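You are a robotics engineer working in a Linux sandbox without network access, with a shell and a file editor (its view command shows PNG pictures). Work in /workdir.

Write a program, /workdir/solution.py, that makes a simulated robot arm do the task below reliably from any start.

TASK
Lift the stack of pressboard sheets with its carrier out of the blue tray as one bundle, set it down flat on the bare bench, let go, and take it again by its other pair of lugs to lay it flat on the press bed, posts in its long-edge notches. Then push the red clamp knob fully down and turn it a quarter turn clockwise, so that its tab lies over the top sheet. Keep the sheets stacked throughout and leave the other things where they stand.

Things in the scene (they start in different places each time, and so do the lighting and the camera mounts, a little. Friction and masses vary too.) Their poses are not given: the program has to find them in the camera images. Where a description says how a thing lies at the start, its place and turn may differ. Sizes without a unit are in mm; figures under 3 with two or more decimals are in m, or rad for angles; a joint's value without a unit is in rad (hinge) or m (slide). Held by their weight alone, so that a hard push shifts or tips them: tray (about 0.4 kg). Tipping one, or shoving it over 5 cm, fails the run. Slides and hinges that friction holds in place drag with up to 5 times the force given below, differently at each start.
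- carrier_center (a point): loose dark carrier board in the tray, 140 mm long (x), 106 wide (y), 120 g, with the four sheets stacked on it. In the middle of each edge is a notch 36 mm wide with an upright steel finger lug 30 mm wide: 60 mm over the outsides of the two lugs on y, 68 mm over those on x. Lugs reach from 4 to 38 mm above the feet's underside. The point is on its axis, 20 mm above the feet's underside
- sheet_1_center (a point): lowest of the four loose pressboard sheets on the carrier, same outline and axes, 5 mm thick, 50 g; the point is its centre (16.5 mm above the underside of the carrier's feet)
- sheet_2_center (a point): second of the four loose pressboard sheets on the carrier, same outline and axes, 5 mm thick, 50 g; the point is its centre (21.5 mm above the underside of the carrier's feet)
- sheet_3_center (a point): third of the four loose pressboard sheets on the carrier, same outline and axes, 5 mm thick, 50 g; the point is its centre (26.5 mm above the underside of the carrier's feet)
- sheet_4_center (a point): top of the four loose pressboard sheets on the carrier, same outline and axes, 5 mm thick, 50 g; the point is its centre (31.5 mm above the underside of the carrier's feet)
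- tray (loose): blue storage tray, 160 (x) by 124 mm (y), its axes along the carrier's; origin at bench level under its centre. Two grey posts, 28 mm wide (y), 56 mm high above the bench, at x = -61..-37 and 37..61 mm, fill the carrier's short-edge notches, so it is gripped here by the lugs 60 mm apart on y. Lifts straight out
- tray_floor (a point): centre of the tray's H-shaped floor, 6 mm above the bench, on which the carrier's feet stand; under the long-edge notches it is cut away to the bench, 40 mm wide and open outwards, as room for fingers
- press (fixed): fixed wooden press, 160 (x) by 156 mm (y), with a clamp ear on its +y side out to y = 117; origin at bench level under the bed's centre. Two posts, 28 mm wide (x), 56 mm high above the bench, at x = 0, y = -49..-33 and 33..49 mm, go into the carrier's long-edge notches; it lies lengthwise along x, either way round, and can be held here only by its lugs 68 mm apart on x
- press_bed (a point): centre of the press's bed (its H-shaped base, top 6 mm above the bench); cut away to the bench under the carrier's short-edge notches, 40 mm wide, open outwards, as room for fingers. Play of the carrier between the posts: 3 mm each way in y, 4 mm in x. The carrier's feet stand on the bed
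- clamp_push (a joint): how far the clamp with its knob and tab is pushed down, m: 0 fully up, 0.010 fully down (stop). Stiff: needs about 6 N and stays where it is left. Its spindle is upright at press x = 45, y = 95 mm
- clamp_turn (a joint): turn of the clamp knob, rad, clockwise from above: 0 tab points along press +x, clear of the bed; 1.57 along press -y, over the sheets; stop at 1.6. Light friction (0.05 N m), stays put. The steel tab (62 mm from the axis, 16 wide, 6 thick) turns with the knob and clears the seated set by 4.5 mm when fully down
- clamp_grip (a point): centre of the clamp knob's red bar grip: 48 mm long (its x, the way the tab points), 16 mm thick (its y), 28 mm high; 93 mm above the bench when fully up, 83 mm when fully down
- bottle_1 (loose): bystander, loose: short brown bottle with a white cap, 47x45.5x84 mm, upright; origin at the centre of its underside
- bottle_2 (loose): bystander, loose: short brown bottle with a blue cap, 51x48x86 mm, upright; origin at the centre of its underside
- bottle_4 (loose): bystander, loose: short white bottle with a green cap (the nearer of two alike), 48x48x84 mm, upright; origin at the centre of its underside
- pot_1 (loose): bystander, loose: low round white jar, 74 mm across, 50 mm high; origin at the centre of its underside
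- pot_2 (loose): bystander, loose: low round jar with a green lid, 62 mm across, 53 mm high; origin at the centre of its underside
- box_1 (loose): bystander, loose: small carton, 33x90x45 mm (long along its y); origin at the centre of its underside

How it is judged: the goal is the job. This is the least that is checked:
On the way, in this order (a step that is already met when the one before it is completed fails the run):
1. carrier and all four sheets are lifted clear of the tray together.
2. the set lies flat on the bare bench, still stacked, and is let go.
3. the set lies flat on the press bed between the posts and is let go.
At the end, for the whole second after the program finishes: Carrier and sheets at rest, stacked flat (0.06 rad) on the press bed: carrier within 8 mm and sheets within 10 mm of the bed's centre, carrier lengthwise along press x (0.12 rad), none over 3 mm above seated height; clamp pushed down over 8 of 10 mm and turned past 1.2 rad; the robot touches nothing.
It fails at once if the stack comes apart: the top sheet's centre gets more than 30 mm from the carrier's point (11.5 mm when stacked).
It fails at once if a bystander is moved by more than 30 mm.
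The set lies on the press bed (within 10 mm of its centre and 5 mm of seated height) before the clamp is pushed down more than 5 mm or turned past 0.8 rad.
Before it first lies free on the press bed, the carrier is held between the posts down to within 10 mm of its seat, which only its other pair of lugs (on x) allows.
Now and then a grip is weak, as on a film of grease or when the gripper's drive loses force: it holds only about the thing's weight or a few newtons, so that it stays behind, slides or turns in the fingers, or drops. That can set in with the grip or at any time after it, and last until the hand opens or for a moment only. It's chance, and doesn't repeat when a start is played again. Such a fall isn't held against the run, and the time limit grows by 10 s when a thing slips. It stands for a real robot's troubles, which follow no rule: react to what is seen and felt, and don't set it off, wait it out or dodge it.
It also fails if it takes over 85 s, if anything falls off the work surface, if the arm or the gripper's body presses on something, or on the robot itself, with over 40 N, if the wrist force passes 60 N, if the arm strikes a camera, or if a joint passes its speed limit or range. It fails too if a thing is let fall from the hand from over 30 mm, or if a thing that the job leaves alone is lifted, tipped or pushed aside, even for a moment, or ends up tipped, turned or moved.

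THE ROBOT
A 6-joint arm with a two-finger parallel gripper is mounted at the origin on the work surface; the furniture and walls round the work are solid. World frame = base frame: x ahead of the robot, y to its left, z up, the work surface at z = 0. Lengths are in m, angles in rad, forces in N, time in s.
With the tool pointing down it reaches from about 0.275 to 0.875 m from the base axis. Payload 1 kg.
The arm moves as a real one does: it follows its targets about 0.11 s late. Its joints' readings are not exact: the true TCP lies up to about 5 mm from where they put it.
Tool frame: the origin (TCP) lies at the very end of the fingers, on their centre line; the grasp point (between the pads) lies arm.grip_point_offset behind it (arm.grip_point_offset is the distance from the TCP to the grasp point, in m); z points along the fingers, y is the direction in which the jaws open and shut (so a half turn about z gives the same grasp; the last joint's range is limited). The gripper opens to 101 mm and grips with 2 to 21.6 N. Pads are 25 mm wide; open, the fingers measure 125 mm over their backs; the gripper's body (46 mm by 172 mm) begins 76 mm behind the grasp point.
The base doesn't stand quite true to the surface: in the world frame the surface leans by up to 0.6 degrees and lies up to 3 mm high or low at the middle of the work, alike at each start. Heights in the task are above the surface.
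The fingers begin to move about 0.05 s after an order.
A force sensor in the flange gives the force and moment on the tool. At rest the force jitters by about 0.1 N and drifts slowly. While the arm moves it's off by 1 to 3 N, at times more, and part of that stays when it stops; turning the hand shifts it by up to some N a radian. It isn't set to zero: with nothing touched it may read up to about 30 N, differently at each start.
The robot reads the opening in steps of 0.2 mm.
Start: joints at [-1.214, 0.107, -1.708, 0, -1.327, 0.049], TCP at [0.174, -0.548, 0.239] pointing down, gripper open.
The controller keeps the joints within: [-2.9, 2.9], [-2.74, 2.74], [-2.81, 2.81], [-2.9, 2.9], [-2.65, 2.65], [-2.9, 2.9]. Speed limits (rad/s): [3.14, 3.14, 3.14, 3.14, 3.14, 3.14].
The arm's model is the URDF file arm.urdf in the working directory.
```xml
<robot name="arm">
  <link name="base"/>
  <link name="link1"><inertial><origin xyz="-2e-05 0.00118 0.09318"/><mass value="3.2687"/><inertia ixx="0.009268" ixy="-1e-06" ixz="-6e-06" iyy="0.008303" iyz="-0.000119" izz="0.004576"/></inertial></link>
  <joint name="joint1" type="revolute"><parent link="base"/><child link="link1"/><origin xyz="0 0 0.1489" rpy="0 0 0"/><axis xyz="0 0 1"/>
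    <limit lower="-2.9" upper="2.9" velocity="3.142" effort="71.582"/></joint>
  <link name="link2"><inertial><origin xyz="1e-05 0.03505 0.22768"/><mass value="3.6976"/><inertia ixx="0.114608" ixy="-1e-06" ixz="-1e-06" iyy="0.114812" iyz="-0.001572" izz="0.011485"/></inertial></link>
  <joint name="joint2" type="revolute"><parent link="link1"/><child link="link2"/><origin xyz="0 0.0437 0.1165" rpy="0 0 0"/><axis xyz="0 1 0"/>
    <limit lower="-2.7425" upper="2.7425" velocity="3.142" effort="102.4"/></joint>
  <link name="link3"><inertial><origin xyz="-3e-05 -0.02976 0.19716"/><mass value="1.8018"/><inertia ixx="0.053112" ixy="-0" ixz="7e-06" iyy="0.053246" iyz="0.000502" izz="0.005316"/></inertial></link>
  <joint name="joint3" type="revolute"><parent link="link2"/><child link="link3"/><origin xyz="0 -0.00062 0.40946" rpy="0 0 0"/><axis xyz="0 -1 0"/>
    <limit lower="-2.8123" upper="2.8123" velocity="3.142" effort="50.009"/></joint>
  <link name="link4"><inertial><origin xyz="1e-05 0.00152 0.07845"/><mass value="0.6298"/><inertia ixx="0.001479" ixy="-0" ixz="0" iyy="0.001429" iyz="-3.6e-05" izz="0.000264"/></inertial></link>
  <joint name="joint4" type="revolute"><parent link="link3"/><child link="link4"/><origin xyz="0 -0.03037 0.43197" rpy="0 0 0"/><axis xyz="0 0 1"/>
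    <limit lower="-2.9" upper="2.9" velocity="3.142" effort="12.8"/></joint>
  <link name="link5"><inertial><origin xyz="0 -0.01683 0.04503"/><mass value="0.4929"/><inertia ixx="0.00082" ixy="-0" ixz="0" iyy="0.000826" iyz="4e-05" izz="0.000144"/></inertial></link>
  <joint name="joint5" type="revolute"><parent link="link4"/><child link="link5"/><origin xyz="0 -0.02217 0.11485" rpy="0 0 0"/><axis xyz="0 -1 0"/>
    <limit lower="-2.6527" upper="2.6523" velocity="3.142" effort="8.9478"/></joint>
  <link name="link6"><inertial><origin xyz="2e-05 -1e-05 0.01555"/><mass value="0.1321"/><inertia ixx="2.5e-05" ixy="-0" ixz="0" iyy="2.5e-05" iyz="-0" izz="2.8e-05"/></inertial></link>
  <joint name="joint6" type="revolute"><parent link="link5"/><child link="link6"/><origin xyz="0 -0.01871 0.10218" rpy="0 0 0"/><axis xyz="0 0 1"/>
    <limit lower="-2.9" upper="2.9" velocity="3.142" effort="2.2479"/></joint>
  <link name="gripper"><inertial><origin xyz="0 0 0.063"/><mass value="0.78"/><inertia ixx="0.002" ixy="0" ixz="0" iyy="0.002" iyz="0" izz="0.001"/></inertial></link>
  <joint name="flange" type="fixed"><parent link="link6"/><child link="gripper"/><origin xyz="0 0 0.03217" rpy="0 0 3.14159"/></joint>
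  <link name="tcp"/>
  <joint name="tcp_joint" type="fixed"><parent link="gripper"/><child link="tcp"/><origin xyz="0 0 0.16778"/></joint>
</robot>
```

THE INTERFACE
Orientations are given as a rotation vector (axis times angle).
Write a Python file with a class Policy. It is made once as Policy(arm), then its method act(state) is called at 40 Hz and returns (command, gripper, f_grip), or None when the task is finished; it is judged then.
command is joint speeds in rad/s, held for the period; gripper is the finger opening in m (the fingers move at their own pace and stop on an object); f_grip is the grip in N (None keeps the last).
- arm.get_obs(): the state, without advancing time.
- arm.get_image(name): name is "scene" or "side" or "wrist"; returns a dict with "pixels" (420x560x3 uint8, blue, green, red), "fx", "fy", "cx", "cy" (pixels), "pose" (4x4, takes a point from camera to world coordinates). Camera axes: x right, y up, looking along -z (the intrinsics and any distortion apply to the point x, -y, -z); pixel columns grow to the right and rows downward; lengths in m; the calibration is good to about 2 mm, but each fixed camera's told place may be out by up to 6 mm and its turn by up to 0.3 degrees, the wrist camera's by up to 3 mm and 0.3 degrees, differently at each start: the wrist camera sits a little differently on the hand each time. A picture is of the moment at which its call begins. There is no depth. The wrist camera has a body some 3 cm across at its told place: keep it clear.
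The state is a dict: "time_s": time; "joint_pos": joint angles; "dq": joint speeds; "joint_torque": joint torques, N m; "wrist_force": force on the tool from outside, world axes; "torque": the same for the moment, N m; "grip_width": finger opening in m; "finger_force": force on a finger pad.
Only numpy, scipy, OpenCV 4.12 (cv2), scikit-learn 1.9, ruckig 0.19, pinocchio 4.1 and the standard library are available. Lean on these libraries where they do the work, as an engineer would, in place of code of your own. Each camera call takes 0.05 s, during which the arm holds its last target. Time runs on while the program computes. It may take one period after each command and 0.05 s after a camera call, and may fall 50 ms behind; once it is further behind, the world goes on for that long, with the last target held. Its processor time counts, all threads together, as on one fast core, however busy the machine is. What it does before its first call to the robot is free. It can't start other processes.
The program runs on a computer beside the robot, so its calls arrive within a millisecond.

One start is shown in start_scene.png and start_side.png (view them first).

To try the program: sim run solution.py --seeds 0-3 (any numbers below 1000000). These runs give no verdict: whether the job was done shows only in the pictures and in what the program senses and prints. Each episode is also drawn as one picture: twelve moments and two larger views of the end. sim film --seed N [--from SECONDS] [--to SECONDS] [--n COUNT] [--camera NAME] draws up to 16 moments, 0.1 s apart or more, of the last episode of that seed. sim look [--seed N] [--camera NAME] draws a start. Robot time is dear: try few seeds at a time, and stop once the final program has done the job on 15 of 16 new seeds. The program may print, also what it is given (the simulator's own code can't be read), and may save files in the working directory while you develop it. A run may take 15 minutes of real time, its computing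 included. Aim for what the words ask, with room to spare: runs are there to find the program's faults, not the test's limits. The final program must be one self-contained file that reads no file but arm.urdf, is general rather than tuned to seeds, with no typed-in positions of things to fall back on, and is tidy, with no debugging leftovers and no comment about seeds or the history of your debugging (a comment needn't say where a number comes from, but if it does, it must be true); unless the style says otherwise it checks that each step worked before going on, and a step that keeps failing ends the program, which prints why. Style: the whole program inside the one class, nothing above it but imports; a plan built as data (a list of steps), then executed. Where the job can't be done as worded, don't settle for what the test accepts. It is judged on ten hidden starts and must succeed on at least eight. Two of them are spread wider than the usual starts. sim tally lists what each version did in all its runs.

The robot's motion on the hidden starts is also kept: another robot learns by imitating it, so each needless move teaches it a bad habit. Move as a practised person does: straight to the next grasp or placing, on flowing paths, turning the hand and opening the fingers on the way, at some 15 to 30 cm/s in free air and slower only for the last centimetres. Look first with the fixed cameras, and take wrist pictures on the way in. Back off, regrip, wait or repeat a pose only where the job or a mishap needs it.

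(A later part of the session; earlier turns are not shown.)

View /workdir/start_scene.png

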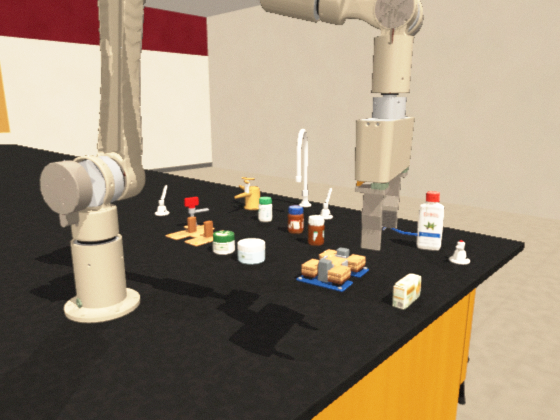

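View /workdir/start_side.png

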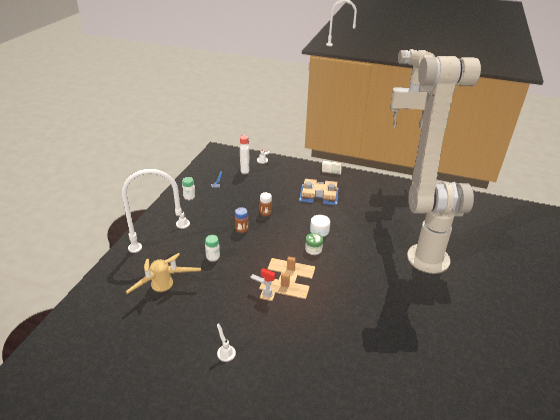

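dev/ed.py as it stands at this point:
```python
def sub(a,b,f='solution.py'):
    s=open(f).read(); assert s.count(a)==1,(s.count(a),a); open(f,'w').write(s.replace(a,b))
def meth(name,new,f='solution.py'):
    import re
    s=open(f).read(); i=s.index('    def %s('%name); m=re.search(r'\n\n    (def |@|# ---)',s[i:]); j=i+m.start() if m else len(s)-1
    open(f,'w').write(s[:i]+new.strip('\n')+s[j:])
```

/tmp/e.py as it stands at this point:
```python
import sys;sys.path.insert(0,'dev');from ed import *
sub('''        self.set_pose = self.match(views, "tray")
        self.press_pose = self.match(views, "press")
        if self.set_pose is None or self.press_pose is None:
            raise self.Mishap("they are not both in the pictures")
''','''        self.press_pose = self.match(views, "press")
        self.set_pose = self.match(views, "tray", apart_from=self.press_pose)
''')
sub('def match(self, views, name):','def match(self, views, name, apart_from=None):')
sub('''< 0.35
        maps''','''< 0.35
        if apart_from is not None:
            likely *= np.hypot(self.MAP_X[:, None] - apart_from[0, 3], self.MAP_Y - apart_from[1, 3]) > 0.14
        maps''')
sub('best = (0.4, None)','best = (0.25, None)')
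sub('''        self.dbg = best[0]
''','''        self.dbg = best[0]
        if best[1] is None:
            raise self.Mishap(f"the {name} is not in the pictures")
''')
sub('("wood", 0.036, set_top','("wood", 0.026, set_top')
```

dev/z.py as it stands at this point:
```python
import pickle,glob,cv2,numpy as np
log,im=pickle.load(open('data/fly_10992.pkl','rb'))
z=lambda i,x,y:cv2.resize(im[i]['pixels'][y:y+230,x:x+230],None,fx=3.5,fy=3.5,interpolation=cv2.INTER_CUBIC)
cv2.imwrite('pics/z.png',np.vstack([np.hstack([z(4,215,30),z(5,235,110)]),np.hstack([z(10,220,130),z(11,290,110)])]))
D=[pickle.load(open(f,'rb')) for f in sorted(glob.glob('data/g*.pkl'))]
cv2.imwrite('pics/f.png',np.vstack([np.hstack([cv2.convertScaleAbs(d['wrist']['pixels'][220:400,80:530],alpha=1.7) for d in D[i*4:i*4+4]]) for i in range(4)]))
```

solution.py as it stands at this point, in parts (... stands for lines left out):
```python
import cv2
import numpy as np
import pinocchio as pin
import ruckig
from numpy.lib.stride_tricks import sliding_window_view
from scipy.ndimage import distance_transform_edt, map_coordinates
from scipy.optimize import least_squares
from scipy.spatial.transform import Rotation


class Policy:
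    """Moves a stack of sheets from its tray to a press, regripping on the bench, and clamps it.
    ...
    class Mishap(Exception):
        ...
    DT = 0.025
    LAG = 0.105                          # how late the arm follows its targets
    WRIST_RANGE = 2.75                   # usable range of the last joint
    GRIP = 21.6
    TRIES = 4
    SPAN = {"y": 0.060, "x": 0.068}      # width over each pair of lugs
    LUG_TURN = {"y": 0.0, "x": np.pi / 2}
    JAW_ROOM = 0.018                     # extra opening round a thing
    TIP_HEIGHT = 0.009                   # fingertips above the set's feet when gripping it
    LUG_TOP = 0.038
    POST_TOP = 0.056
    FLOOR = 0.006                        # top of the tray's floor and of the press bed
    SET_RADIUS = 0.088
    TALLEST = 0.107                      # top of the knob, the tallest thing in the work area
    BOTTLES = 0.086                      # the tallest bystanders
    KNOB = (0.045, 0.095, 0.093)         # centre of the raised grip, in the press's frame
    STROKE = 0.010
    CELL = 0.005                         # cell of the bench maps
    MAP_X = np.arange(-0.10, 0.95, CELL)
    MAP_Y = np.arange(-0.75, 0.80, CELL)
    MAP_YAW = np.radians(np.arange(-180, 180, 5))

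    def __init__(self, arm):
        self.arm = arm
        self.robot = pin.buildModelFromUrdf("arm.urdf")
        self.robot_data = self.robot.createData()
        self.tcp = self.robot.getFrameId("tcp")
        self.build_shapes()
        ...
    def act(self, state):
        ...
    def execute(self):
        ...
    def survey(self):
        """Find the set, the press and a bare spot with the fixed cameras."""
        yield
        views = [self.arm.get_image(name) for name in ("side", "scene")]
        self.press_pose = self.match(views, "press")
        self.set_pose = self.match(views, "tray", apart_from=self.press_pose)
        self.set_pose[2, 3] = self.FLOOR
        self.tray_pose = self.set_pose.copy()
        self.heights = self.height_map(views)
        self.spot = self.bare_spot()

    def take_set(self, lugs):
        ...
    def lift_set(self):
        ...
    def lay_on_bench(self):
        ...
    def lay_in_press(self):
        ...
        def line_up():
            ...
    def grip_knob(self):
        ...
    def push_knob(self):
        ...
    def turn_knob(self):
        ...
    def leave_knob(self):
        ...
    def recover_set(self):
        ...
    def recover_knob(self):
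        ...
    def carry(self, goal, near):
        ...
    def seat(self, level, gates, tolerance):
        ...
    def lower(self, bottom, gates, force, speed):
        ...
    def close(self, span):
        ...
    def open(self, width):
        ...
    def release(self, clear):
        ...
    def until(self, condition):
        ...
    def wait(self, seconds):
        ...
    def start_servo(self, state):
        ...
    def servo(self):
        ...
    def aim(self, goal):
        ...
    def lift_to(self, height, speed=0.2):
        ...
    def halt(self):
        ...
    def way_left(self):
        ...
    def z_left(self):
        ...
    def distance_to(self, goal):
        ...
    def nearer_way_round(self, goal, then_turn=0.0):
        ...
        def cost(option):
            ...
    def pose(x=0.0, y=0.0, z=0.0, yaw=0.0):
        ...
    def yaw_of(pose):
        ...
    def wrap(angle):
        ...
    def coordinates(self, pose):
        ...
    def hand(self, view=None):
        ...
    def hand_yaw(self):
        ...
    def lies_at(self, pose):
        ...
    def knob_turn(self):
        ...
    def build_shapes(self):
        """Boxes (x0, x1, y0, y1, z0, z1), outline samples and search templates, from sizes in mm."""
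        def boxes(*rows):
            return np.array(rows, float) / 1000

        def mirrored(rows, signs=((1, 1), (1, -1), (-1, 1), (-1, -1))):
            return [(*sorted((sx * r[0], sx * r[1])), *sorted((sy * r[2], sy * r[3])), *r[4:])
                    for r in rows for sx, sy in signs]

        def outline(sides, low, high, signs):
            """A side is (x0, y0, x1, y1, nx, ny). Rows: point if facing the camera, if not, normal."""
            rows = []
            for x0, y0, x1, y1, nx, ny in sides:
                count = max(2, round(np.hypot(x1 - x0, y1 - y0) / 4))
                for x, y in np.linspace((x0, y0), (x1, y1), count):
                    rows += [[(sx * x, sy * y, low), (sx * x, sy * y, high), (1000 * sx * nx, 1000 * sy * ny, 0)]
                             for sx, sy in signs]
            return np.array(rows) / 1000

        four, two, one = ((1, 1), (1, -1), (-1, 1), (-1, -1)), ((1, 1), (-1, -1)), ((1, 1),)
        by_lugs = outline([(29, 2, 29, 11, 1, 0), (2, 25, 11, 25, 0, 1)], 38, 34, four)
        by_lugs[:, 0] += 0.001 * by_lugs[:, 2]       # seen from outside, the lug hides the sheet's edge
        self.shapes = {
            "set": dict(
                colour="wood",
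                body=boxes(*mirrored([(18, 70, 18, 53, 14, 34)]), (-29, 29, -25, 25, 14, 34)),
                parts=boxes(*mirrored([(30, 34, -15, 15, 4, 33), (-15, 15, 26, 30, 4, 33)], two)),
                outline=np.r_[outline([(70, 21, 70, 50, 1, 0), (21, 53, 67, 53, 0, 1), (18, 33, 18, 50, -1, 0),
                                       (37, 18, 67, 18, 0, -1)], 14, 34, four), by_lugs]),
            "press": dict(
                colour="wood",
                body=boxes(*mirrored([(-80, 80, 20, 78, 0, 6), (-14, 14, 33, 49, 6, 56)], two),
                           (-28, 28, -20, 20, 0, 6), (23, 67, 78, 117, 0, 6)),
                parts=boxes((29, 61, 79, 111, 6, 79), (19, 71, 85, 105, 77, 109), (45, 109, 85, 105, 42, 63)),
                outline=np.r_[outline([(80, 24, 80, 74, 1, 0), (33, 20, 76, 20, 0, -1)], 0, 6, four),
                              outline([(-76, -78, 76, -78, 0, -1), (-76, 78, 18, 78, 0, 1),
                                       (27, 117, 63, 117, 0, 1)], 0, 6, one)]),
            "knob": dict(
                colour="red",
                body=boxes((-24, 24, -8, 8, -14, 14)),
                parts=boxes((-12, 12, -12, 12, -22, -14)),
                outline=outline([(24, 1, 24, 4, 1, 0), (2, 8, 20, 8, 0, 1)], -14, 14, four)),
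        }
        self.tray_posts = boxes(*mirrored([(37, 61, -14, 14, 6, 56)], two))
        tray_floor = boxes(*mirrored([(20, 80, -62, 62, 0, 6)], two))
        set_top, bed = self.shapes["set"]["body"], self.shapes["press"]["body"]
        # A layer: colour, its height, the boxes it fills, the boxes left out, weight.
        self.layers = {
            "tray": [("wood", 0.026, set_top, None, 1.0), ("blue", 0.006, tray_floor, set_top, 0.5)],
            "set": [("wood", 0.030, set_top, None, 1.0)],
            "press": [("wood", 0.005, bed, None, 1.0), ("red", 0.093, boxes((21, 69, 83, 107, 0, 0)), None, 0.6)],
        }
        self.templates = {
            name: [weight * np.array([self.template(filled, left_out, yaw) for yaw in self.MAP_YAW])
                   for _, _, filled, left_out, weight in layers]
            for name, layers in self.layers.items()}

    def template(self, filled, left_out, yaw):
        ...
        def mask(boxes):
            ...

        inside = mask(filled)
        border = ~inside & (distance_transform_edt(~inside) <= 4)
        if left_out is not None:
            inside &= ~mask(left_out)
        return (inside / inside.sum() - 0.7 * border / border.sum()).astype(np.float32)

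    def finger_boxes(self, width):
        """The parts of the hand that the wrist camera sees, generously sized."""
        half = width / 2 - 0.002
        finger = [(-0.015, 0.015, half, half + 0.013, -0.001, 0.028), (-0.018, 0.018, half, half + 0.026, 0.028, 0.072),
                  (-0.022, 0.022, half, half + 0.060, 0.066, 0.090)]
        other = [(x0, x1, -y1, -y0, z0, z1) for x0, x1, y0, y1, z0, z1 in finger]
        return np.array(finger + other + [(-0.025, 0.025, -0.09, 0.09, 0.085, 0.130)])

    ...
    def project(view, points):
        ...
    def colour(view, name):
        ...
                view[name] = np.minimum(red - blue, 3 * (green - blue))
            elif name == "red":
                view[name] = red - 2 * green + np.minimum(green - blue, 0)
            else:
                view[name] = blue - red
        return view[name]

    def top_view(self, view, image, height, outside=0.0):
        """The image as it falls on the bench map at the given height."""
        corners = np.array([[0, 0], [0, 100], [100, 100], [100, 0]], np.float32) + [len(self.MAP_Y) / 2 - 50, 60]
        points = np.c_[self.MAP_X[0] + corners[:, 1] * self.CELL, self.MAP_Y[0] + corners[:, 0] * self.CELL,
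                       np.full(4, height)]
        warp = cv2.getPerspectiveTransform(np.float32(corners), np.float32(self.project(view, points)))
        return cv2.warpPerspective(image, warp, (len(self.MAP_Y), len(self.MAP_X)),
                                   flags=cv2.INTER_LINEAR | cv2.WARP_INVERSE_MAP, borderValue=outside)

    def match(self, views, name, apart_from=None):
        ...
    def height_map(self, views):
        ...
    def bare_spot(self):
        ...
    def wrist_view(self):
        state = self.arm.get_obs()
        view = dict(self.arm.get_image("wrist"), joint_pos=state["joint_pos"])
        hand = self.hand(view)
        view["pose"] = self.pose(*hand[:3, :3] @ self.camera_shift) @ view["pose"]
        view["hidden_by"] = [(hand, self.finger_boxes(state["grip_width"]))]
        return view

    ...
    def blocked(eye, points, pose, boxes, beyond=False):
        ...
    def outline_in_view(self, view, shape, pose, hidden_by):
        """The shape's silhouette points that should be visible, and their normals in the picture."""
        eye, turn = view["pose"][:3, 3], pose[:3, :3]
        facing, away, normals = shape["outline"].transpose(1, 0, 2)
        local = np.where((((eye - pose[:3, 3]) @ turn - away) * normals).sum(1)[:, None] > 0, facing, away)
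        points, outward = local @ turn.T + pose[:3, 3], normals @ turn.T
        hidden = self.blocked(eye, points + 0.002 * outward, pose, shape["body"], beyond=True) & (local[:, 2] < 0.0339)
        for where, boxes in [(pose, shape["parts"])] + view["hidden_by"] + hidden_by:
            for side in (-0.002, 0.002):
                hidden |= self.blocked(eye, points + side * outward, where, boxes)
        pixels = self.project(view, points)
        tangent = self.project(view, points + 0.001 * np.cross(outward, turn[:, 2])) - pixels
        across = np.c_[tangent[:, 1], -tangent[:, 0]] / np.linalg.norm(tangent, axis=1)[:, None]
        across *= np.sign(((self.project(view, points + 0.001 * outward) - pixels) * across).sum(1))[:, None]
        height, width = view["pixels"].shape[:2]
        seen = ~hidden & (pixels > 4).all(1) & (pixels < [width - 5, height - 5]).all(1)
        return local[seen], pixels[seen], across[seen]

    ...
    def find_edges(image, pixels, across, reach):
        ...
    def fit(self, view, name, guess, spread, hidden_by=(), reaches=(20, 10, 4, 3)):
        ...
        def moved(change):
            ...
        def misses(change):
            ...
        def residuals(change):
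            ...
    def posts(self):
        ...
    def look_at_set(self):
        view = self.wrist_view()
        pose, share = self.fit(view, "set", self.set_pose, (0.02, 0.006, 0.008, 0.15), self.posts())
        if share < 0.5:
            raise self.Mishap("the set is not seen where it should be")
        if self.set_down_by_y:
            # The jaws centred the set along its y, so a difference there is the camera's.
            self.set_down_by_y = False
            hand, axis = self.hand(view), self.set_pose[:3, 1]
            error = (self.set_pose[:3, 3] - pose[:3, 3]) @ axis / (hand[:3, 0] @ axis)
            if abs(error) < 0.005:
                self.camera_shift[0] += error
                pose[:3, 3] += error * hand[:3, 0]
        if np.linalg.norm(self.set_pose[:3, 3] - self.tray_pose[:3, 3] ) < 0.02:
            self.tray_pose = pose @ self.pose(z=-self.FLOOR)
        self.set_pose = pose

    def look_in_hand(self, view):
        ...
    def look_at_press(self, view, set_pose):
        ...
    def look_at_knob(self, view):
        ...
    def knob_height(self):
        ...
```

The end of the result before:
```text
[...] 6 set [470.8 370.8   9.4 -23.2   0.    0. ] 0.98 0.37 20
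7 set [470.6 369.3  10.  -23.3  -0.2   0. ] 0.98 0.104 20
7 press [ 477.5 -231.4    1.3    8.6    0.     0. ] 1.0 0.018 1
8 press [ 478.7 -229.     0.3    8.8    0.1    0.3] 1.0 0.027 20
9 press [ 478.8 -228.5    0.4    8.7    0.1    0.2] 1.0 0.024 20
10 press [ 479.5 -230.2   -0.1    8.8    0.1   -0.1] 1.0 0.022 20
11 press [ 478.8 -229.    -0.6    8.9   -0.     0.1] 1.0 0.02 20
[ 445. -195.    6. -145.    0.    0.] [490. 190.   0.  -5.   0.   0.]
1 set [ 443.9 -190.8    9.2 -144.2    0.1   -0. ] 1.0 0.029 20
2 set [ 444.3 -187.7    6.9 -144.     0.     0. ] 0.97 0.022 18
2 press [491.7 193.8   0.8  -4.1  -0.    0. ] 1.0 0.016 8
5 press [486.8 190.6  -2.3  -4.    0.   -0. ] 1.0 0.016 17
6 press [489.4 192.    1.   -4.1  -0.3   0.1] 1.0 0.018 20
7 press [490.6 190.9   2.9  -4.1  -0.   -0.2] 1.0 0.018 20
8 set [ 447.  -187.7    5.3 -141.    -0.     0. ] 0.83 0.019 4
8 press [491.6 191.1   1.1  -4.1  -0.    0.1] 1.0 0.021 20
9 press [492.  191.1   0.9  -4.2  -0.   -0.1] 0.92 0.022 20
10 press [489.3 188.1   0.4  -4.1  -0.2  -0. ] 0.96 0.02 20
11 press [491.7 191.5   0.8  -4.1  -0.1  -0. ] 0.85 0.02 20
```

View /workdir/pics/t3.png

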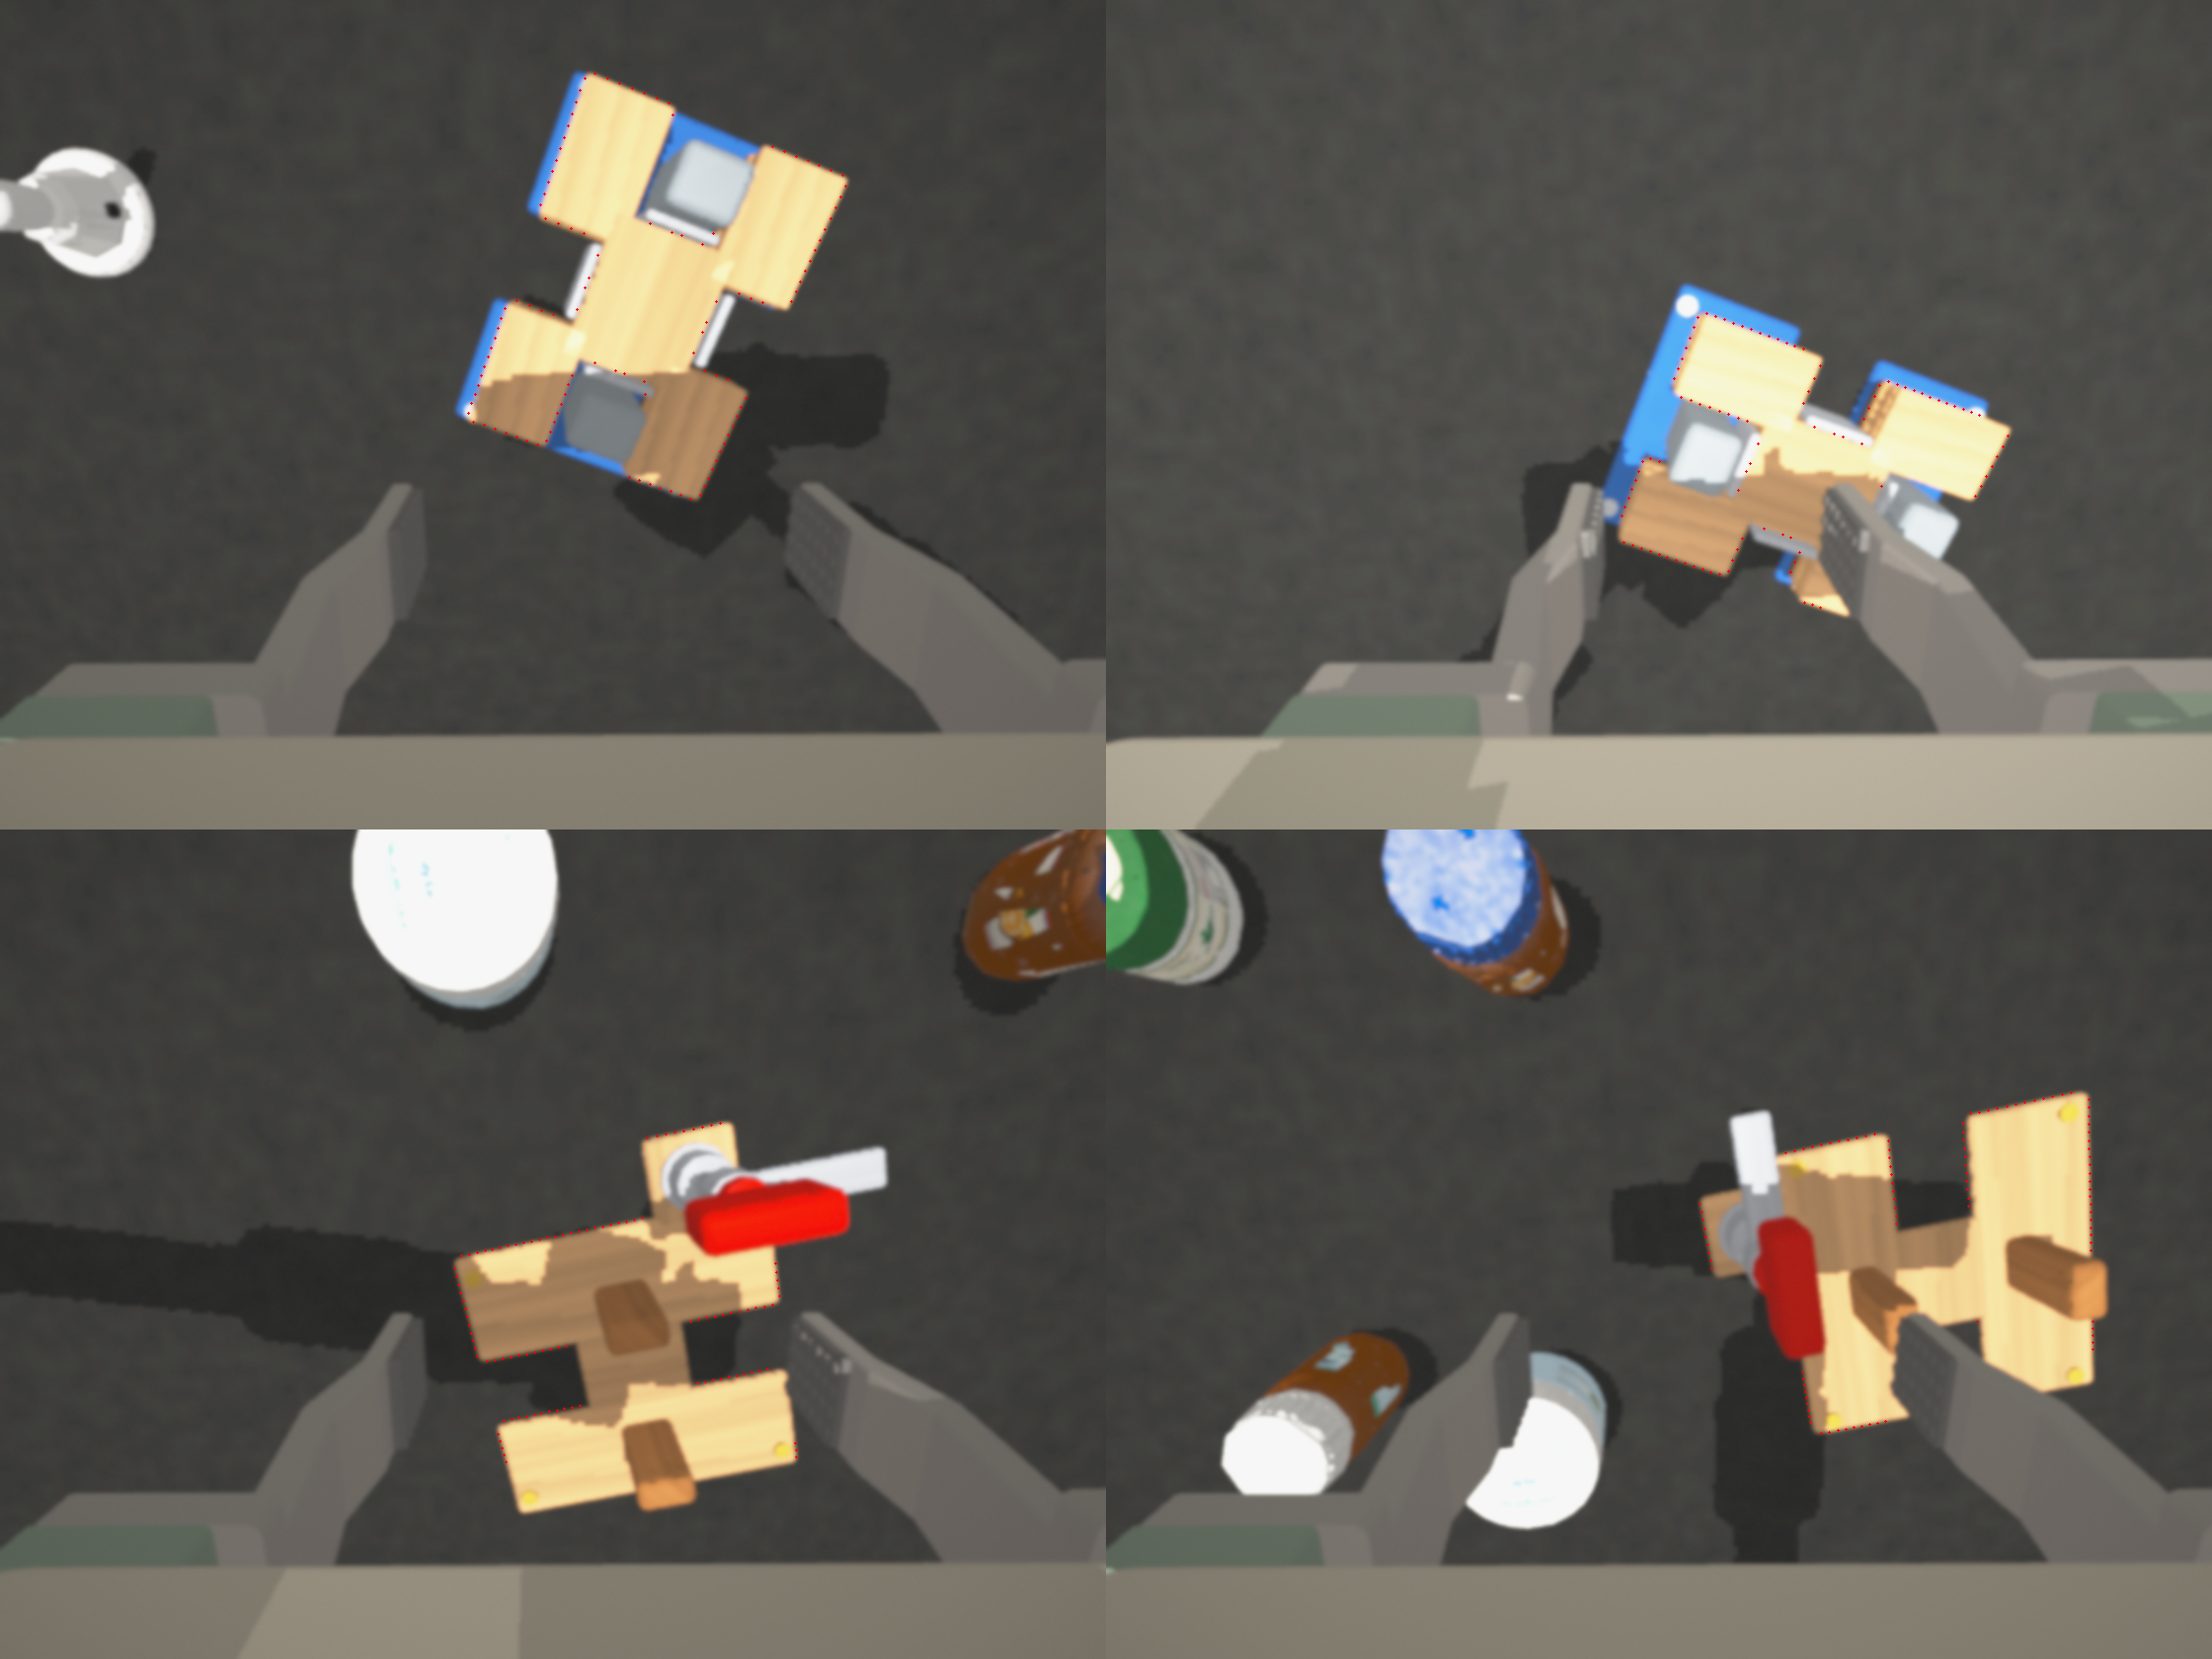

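```bash
cd /workdir; cat > /tmp/e.py <<'E'
import sys;sys.path.insert(0,'dev');from ed import *
meth('match','''
    def locate(self, views, name, height, company=None):
        """Pose of a thing lying flat at a height, wherever it is on the bench.

        It is sought where wood shows together with its company, a colour at a height.
        """
        likely = np.abs(np.hypot(self.MAP_X[:, None], self.MAP_Y) - 0.55) < 0.35
        for colour, level, blur in [("wood", height + 0.015, 8)] + ([(*company, 16)] if company else []):
            seen = [self.top_view(view, self.mask(view, colour), level) for view in views]
            likely = likely * cv2.GaussianBlur(np.prod(seen, axis=0) + 0.1 * np.mean(seen, axis=0), (0, 0), blur)
        best = (0.4, None)
        for _ in range(4):
            i, j = np.unravel_index(likely.argmax(), likely.shape)
            likely[max(i - 16, 0):i + 17, max(j - 16, 0):j + 17] = 0
            for view in views:
                guess = self.search(view, name, self.pose(self.MAP_X[i], self.MAP_Y[j], height), np.pi)
                pose, share = self.fit(view, name, guess, (0.02, 0.001, 0.001, 0.3), reaches=(3, 2))
                self.dbg = share, _
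                if share > 0.65:
                    return pose
                if share > best[0]:
                    best = share, pose
        if best[1] is None:
            raise self.Mishap(f"the {name} is not in the pictures")
        return best[1]

    def search(self, view, name, guess, turn):
        """The pose within 5 cm and a turn of the guess at which the outline best parts the colours."""
        shape = self.shapes[name]
        mask = cv2.copyMakeBorder(cv2.blur(self.mask(view, shape["colour"]), (2, 2)), 150, 150, 150, 150, 0)
        shifts = np.c_[np.mgrid[-10:11, -10:11].reshape(2, -1).T * self.CELL, np.zeros(441)]
        moves = self.project(view, guess[:3, 3] + shifts) - self.project(view, guess[:3, 3])
        margin = max(1.5, np.abs(moves).max() / 12)
        moves = np.rint(moves).astype(int) @ [1, mask.shape[1]]
        turn = min(turn, shape["symmetry"] / 2)
        best = (-1.0, guess)
        for yaw in np.arange(-turn, turn, 0.13):
            pose = guess @ self.pose(yaw=yaw)
            _, pixels, across = self.outline_in_view(view, shape, pose, [])
            inner, outer = [np.rint(pixels + 150.5 + side * across).astype(int) @ [1, mask.shape[1]]
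                            for side in (-margin, margin)]
            scores = (mask.take(inner + moves[:, None], mode="clip") - mask.take(outer + moves[:, None], mode="clip")).sum(1)
            scores /= len(pixels) + 20
            if scores.max() > best[0]:
                best = scores.max(), self.pose(*shifts[scores.argmax()]) @ pose
        return best[1]
''')
meth('template','')
s=open('solution.py').read()
i=s.index('        tray_floor = boxes');j=s.index('    def finger_boxes')
s=s[:i]+'\n'+s[j:]
s=s.replace('from numpy.lib.stride_tricks import sliding_window_view\n','').replace('    MAP_YAW = np.radians(np.arange(-180, 180, 5))\n','')
s=s.replace('''"set": dict(
                colour="wood",''','''"set": dict(
                colour="wood", symmetry=np.pi,''').replace('''"press": dict(
                colour="wood",''','''"press": dict(
                colour="wood", symmetry=2 * np.pi,''').replace('colour="red",','colour="red", symmetry=np.pi,').replace(', outline samples and search templates, from',' and outline samples, from')
open('solution.py','w').write(s)
sub('''        self.press_pose = self.match(views, "press")
        self.set_pose = self.match(views, "tray", apart_from=self.press_pose)
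        self.set_pose[2, 3] = self.FLOOR
        self.tray_pose = self.set_pose.copy()
''','''        self.press_pose = self.locate(views, "press", 0.0, ("red", self.KNOB[2]))
        self.set_pose = self.locate(views, "set", self.FLOOR, ("blue", self.FLOOR))
        self.tray_pose = self.set_pose @ self.pose(z=-self.FLOOR)
''')
sub('''    def top_view(''','''    def mask(self, view, colour):
        return np.clip((self.colour(view, colour) - 25) / 20, 0, 1)

    def top_view(''')
sub('''view = dict(self.arm.get_image("wrist"), joint_pos''','''view = dict(self.arm.get_image("wrist"), joint_pos''')
sub('view["hidden_by"] + hidden_by','view.get("hidden_by", []) + hidden_by')
sub('self.tray_pose[:3, 3] )','self.tray_pose[:3, 3])')
E
python /tmp/e.py; cat > dev/t4.py <<'E'
import sys,pickle,glob,cv2,numpy as np,time
sys.path.insert(0,'.');from solution import Policy
np.set_printoptions(precision=4,suppress=True,linewidth=160)
cv2.setNumThreads(1)
P=Policy(None)
s=lambda T:np.r_[T[:2,3]*1000,np.degrees(P.yaw_of(T))].round(1)
for f in sorted(glob.glob('data/g*.pkl')):
    d=pickle.load(open(f,'rb'));v=[d['side'],d['scene']];t=time.process_time()
    b=P.locate(v,'press',0,('red',.093));q=P.dbg;a=P.locate(v,'set',.006,('blue',.006));t=time.process_time()-t
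    print(f,s(a),np.round(P.dbg,2),s(b),np.round(q,2),round(t,2),end=' | scene: ')
    try: print(s(P.search(v[1],'set',a,3.2)),s(P.search(v[1],'press',b,3.2)))
    except Exception as e: print(e)
E
OMP_NUM_THREADS=1 python dev/t4.py
```

```text
data/g000.pkl [ 498.3 -230.    -5.7] [0.75 0.  ] [398.1 156.9 -13.8] [0.99 0.  ] 0.48 | scene: [ 493.3 -215.    -6.4] [388.1 151.9 -15.1]
data/g001.pkl [ 443.7 -193.2   36.2] [0.83 0.  ] [490.2 190.7  -3.9] [1. 0.] 0.17 | scene: [ 443.7 -193.2   35.6] [500.2 195.7  -5.2]
data/g002.pkl [559.3 340.8 -25.6] [0.88 0.  ] [ 516.4 -242.9  -18.2] [0.98 0.  ] 0.16 | scene: [554.3 340.8 -18.8] [ 501.4 -262.9  -19.4]
data/g003.pkl [464.7 388.3 -22.7] [0.91 0.  ] [ 476.6 -206.1    9.3] [1. 0.] 0.19 | scene: [484.7 388.3 -23.3] [ 491.6 -226.1    8. ]
data/g004.pkl [583.  316.8 -41.7] [0.9 0. ] [ 482.3 -376.3  -13.3] [0.99 0.  ] 0.19 | scene: [578.  316.8 -42.3] [ 472.3 -391.3  -14.5]
data/g005.pkl [ 454.8 -343.4  -15.8] [0.74 0.  ] [542.5 226.1 -18.6] [0.95 0.  ] 0.15 | scene: [ 444.8 -353.4  -16.4] [ 532.5  186.1 -176.2]
data/g006.pkl [ 494.2 -304.8   -4.2] [0.7 0. ] [523.3 218.9  12.7] [1. 0.] 0.14 | scene: [ 479.2 -309.8   -4.8] [518.3 258.9  48.7]
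data/g007.pkl [538.6 217.7  -9.4] [0.79 0.  ] [ 508.6 -358.7   -7.4] [0.99 0.  ] 0.15 | scene: [538.6 227.7  -2.6] [ 518.6 -348.7   -8.7]
data/g008.pkl [455.4 401.9  41.6] [0.76 0.  ] [ 620.1 -343.1   -5.2] [0.98 0.  ] 0.15 | scene: [460.4 416.9  41. ] [ 630.1 -328.1   -6.4]
data/g009.pkl [ 511.7 -214.4   21.8] [0.79 0.  ] [469.3 259.   16.2] [1. 0.] 0.17 | scene: [ 531.7 -224.4   21.1] [ 449.3  264.  -148.9]
data/g010.pkl [393.7 333.8 -23.7] [0.89 0.  ] [ 533.5 -321.   -15. ] [0.98 0.  ] 0.15 | scene: [368.7 318.8 -24.3] [ 503.5 -331.   -16.2]
data/g011.pkl [461.8 265.7 -14.4] [0.81 0.  ] [ 514.8 -278.    13.5] [0.96 0.  ] 0.14 | scene: [471.8 270.7  -7.6] [ 529.8 -288.    12.3]
data/g012.pkl [ 571.8 -360.    -4. ] [0.78 0.  ] [494.7 205.6 -15.4] [0.98 0.  ] 0.14 | scene: [ 566.8 -360.    -4.6] [489.7 200.6 -16.6]
data/g013.pkl [ 463.2 -273.8  -18.2] [0.78 0.  ] [454.3 190.2 -19.9] [0.95 0.  ] 0.17 | scene: [ 468.2 -268.8  -18.8] [ 464.3  210.2 -110.6]
data/g014.pkl [ 488.3 -385.9   16.3] [0.71 0.  ] [418.1 157.7   8.7] [1. 0.] 0.19 | scene: [ 478.3 -385.9   15.7] [413.1 177.7  14.9]
data/g015.pkl [415.7 282.3 -40.7] [0.89 0.  ] [ 399.8 -350.4   -6.4] [0.99 0.  ] 0.16 | scene: [420.7 272.3 -41.3] [ 399.8 -365.4   -7.6]
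```

```bash
cd /workdir; sed -i '/self.dbg/d' solution.py; cat > dev/wrap.txt <<'E'

import pickle,time
Base=Policy
def _s(T): return "xyz %6.1f %6.1f %6.1f ypr %6.1f %5.1f %5.1f"%(*T[:3,3]*1000,*Rotation.from_matrix(T[:3,:3]).as_euler('ZYX',degrees=True))
class Policy(Base):
    def __init__(s,arm):
        super().__init__(arm); s.log=[]; s.fits=[]; s.step=''; s.key=0
        def w(n,f):
            def g(*a):
                s.step=n; print("%.2f == %s"%(s.state['time_s'],n)); yield from f(*a)
            return g
        s.plan=[(n,w(n,f),a,r) for n,f,a,r in s.plan]
    def fit(s,view,name,guess,spread,hidden_by=(),**k):
        T,q=super().fit(view,name,guess,spread,hidden_by,**k)
        if 'joint_pos' in view:
            h=s.hand(view)
            print("   %.2f %-5s %s q %.2f | in hand %s"%(s.state['time_s'],name,_s(T),q,_s(np.linalg.inv(h)@T)))
        elif not s.key: s.key=int(1e6*view['pose'][0,3])
        s.fits.append(dict(t=s.state['time_s'],view={a:b for a,b in view.items() if a not in('wood','red','blue')},name=name,guess=guess,spread=spread,hb=list(hidden_by),T=T,q=q,k=k))
        return T,q
    def act(s,st):
        r=super().act(st)
        s.log.append(dict(st,step=s.step,ref=np.r_[s.flat,s.z],hand=s.hand(),trim=s.trim.copy(),open=s.opening))
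        if r is None or (st['time_s']>80 and len(s.log)%40==0):
            f='data/run_%d_%d.pkl'%(s.key,time.time()%1e5);print(f,'shift',(s.camera_shift*1000).round(1)); pickle.dump((s.log,s.fits),open(f,'wb'))
        return r
E
cat > dev/run.sh <<'E'
cat solution.py dev/wrap.txt $2 > dev/dbg.py; sim run dev/dbg.py --seeds $1
E
bash dev/run.sh 0-1
```

```text
seed 0: ran (7.77 s, 0.22 s of it while the program computed)
  peaks (forces smoothed over 0.04 s; joint_speed as a share of its limit): {'wrist_N': 3.92, 'joint_speed': 0.27}
  printed:
    0.00 == find the tray and the press
    0.03 == take the set by its y lugs
       4.02 set   xyz  471.2  371.4   10.3 ypr  -23.3  -0.2   0.1 q 0.98 | in hand xyz    3.4   61.9 -133.7 ypr    3.2  -0.3   0.3
       4.64 set   xyz  471.0  372.4    8.0 ypr  -23.1  -0.1   0.1 q 0.98 | in hand xyz   10.2  -12.1  -86.0 ypr    0.4  -0.1   0.1
       6.42 set   xyz  467.3  369.9    7.8 ypr  -23.2   0.1   0.4 q 0.85 | in hand xyz   -0.0    0.6  -22.7 ypr   -0.1  -0.2   1.0
    6.4 s: could not take the set by its y lugs: the set slides in the fingers
    Giving up: no recovery
    data/run_109928_19016.pkl shift [0. 0. 0.]
seed 1: ran (22.58 s, 0.61 s of it while the program computed)
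  peaks (forces smoothed over 0.04 s; joint_speed as a share of its limit): {'wrist_N': 12.71, 'joint_speed': 0.54}
  printed:
    0.00 == find the tray and the press
    0.03 == take the set by its y lugs
       2.01 set   xyz  443.5 -193.8    6.1 ypr   36.1  -0.0  -0.0 q 0.80 | in hand xyz  -77.5   -4.6 -142.6 ypr  166.9   0.2   0.1
       2.51 set   xyz  444.0 -194.0    6.5 ypr   35.7  -0.2   0.0 q 1.00 | in hand xyz    0.7    1.0 -109.2 ypr  178.6  -0.0   0.2
       4.33 set   xyz  441.4 -194.1   20.2 ypr   36.2   0.1   0.4 q 0.87 | in hand xyz   -0.4    2.0   -9.4 ypr -179.5  -0.2   0.1
    4.33 == set it down on the bench
       5.88 set   xyz  332.4    0.3  104.3 ypr   21.5  -0.9   0.4 q 0.96 | in hand xyz   -0.4   -0.0  -14.6 ypr -179.8  -0.6   0.4
    8.06 == take the set by its x lugs
       9.26 set   xyz  300.8   41.0   -0.8 ypr   26.7  -0.8   0.3 q 0.97 | in hand xyz   -0.6    1.0  -53.4 ypr   99.0  -0.9   0.3
       10.83 set   xyz  296.9   40.3   13.5 ypr   26.2  -0.0  -0.1 q 0.94 | in hand xyz    0.1    0.8   -8.9 ypr   88.4  -0.5  -0.2
    10.83 == lay it in the press
       12.06 set   xyz  442.3  148.4  127.1 ypr    5.7  -0.2   0.3 q 0.61 | in hand xyz    0.0    0.2   -8.6 ypr   88.2  -0.4   0.3
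       12.06 press xyz  491.9  188.9    0.1 ypr   -4.1  -0.0  -0.0 q 1.00 | in hand xyz  -33.7   55.2 -135.4 ypr   78.4  -0.2   0.1
       12.81 set   xyz  493.2  190.4   84.5 ypr   -3.8  -0.6   0.6 q 0.57 | in hand xyz    0.1   -0.8   -8.5 ypr   88.2  -0.3   0.5
       12.81 press xyz  492.3  189.0   -1.1 ypr   -4.1  -0.0   0.0 q 1.00 | in hand xyz    1.6   -2.0  -94.1 ypr   88.0   0.2  -0.1
    15.28 == grip the knob
       16.46 press xyz  491.8  189.0   -0.1 ypr   -4.1  -0.1  -0.0 q 1.00 | in hand xyz  -12.2  -84.3 -123.7 ypr   17.1  -0.1   0.0
       16.46 knob  xyz  544.1  280.4   91.0 ypr  -12.1  -0.1  -0.0 q 0.53 | in hand xyz    3.4   19.7  -32.5 ypr    9.1  -0.1   0.0
    17.48 == push the knob down
    18.91 == turn the knob
    20.26 == let go of the knob
       21.08 knob  xyz  543.2  280.1   82.3 ypr  -91.2  -0.0   0.1 q 0.71 | in hand xyz    2.5   -3.1  -49.9 ypr    1.6  -0.2  -0.4
    The set lies in the press and is clamped.
    data/run_127383_19040.pkl shift [ 0.5 -2.8  0. ]
seed 0 drawn, picture: /workdir/pics/film_20_0.png
seed 1 drawn, picture: /workdir/pics/film_20_1.png
2 run
```

View /workdir/pics/film_20_1.png

```bash
cd /workdir; cat > dev/tr.py <<'E'
import pickle,sys,glob,numpy as np
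np.set_printoptions(precision=1,suppress=True,linewidth=170,floatmode='fixed')
log,fits=pickle.load(open(sorted(glob.glob('data/run_*%s*'%sys.argv[1]))[-1],'rb'))
for l in [l for l in log if float(sys.argv[2])<=l['time_s']<=float(sys.argv[3])][::int(sys.argv[4])]:
    print('%.2f'%l['time_s'],l['step'][:8],'ref',l['ref'][[0,1,5]]*1000,'err',(l['hand'][:3,3]-l['ref'][[0,1,5]])*1000,'yaw %.2f'%l['ref'][2],'F',l['wrist_force'],'Tz %.2f w %.1f ff %.1f'%(l['torque'][2],l['grip_width']*1000,l['finger_force']))
E
cat > dev/ov.py <<'E'
import pickle,sys,glob,numpy as np,cv2
sys.path.insert(0,'.');from solution import Policy
P=Policy(None)
log,fits=pickle.load(open(sorted(glob.glob('data/run_*%s*'%sys.argv[1]))[-1],'rb'))
ims={}
for f in fits:
    v=f['view']
    if 'joint_pos' not in v or not float(sys.argv[2])<=f['t']<=float(sys.argv[3]): continue
    im=ims.setdefault(f['t'],cv2.resize(v['pixels'],None,fx=1.2,fy=1.2))
    cv2.putText(im,'%.2f'%f['t'],(5,495),0,.7,(0,0,0))
    for p in P.outline_in_view(v,P.shapes[f['name']],f['T'],f['hb'])[1]: cv2.circle(im,tuple((p*1.2+.6).astype(int).tolist()),1,(0,255,0) if f['name']=='knob' else (0,0,255),-1)
L=list(ims.values())[:12];L+=[L[0]*0]*(-len(L)%3)
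cv2.imwrite('pics/ov.png',np.vstack([np.hstack(L[i:i+3]) for i in range(0,len(L),3)]))
E
python dev/tr.py 19016 4.6 7 2; echo; python dev/tr.py 19040 2.5 22 4; python dev/ov.py 19040 2.3 30
```

View /workdir/pics/ov.png

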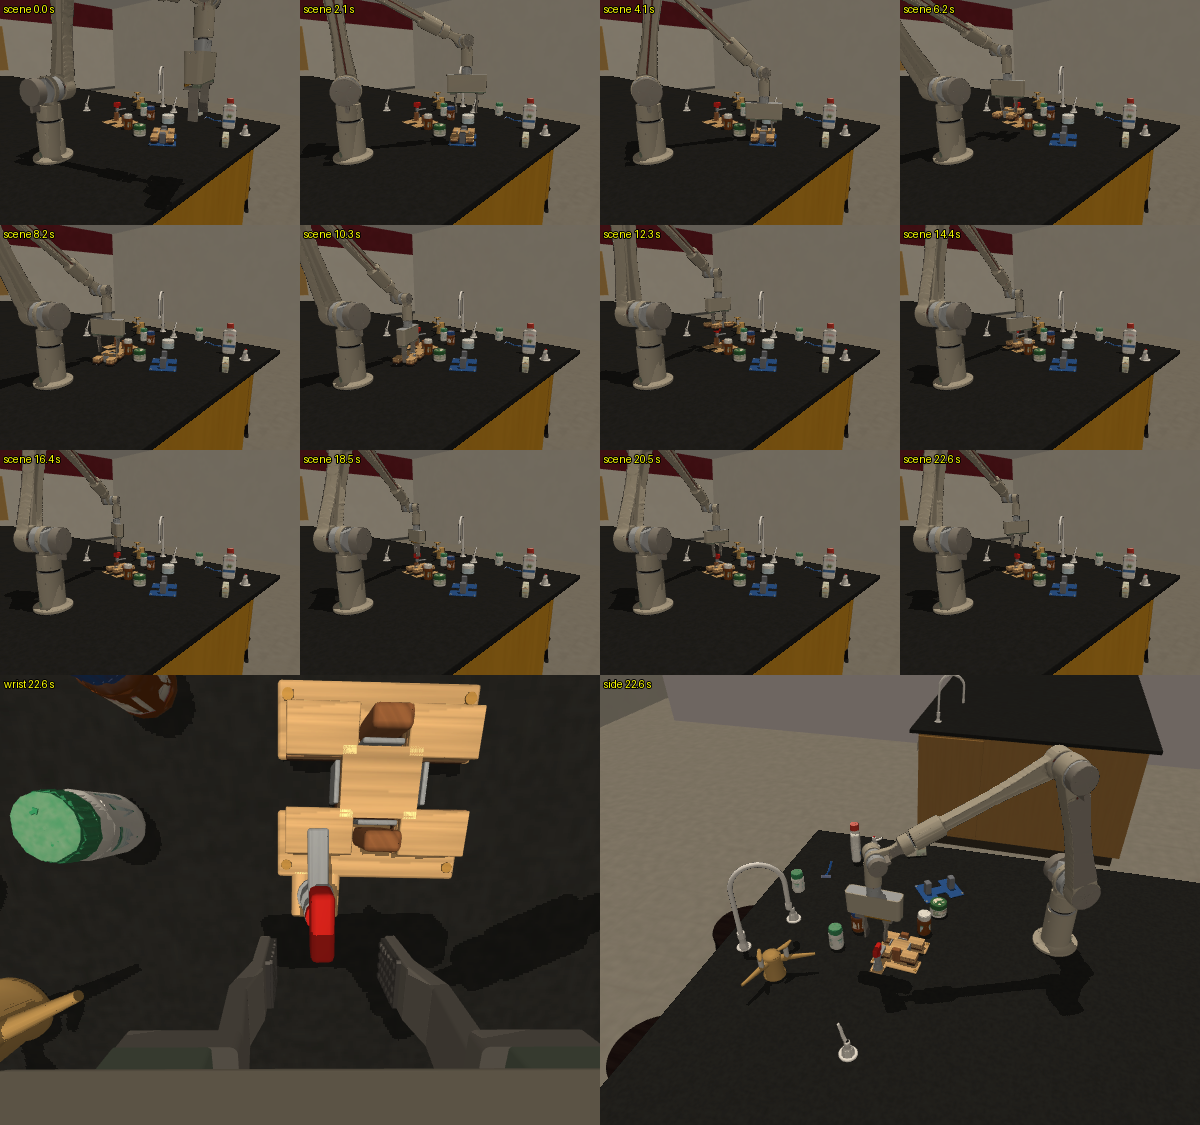

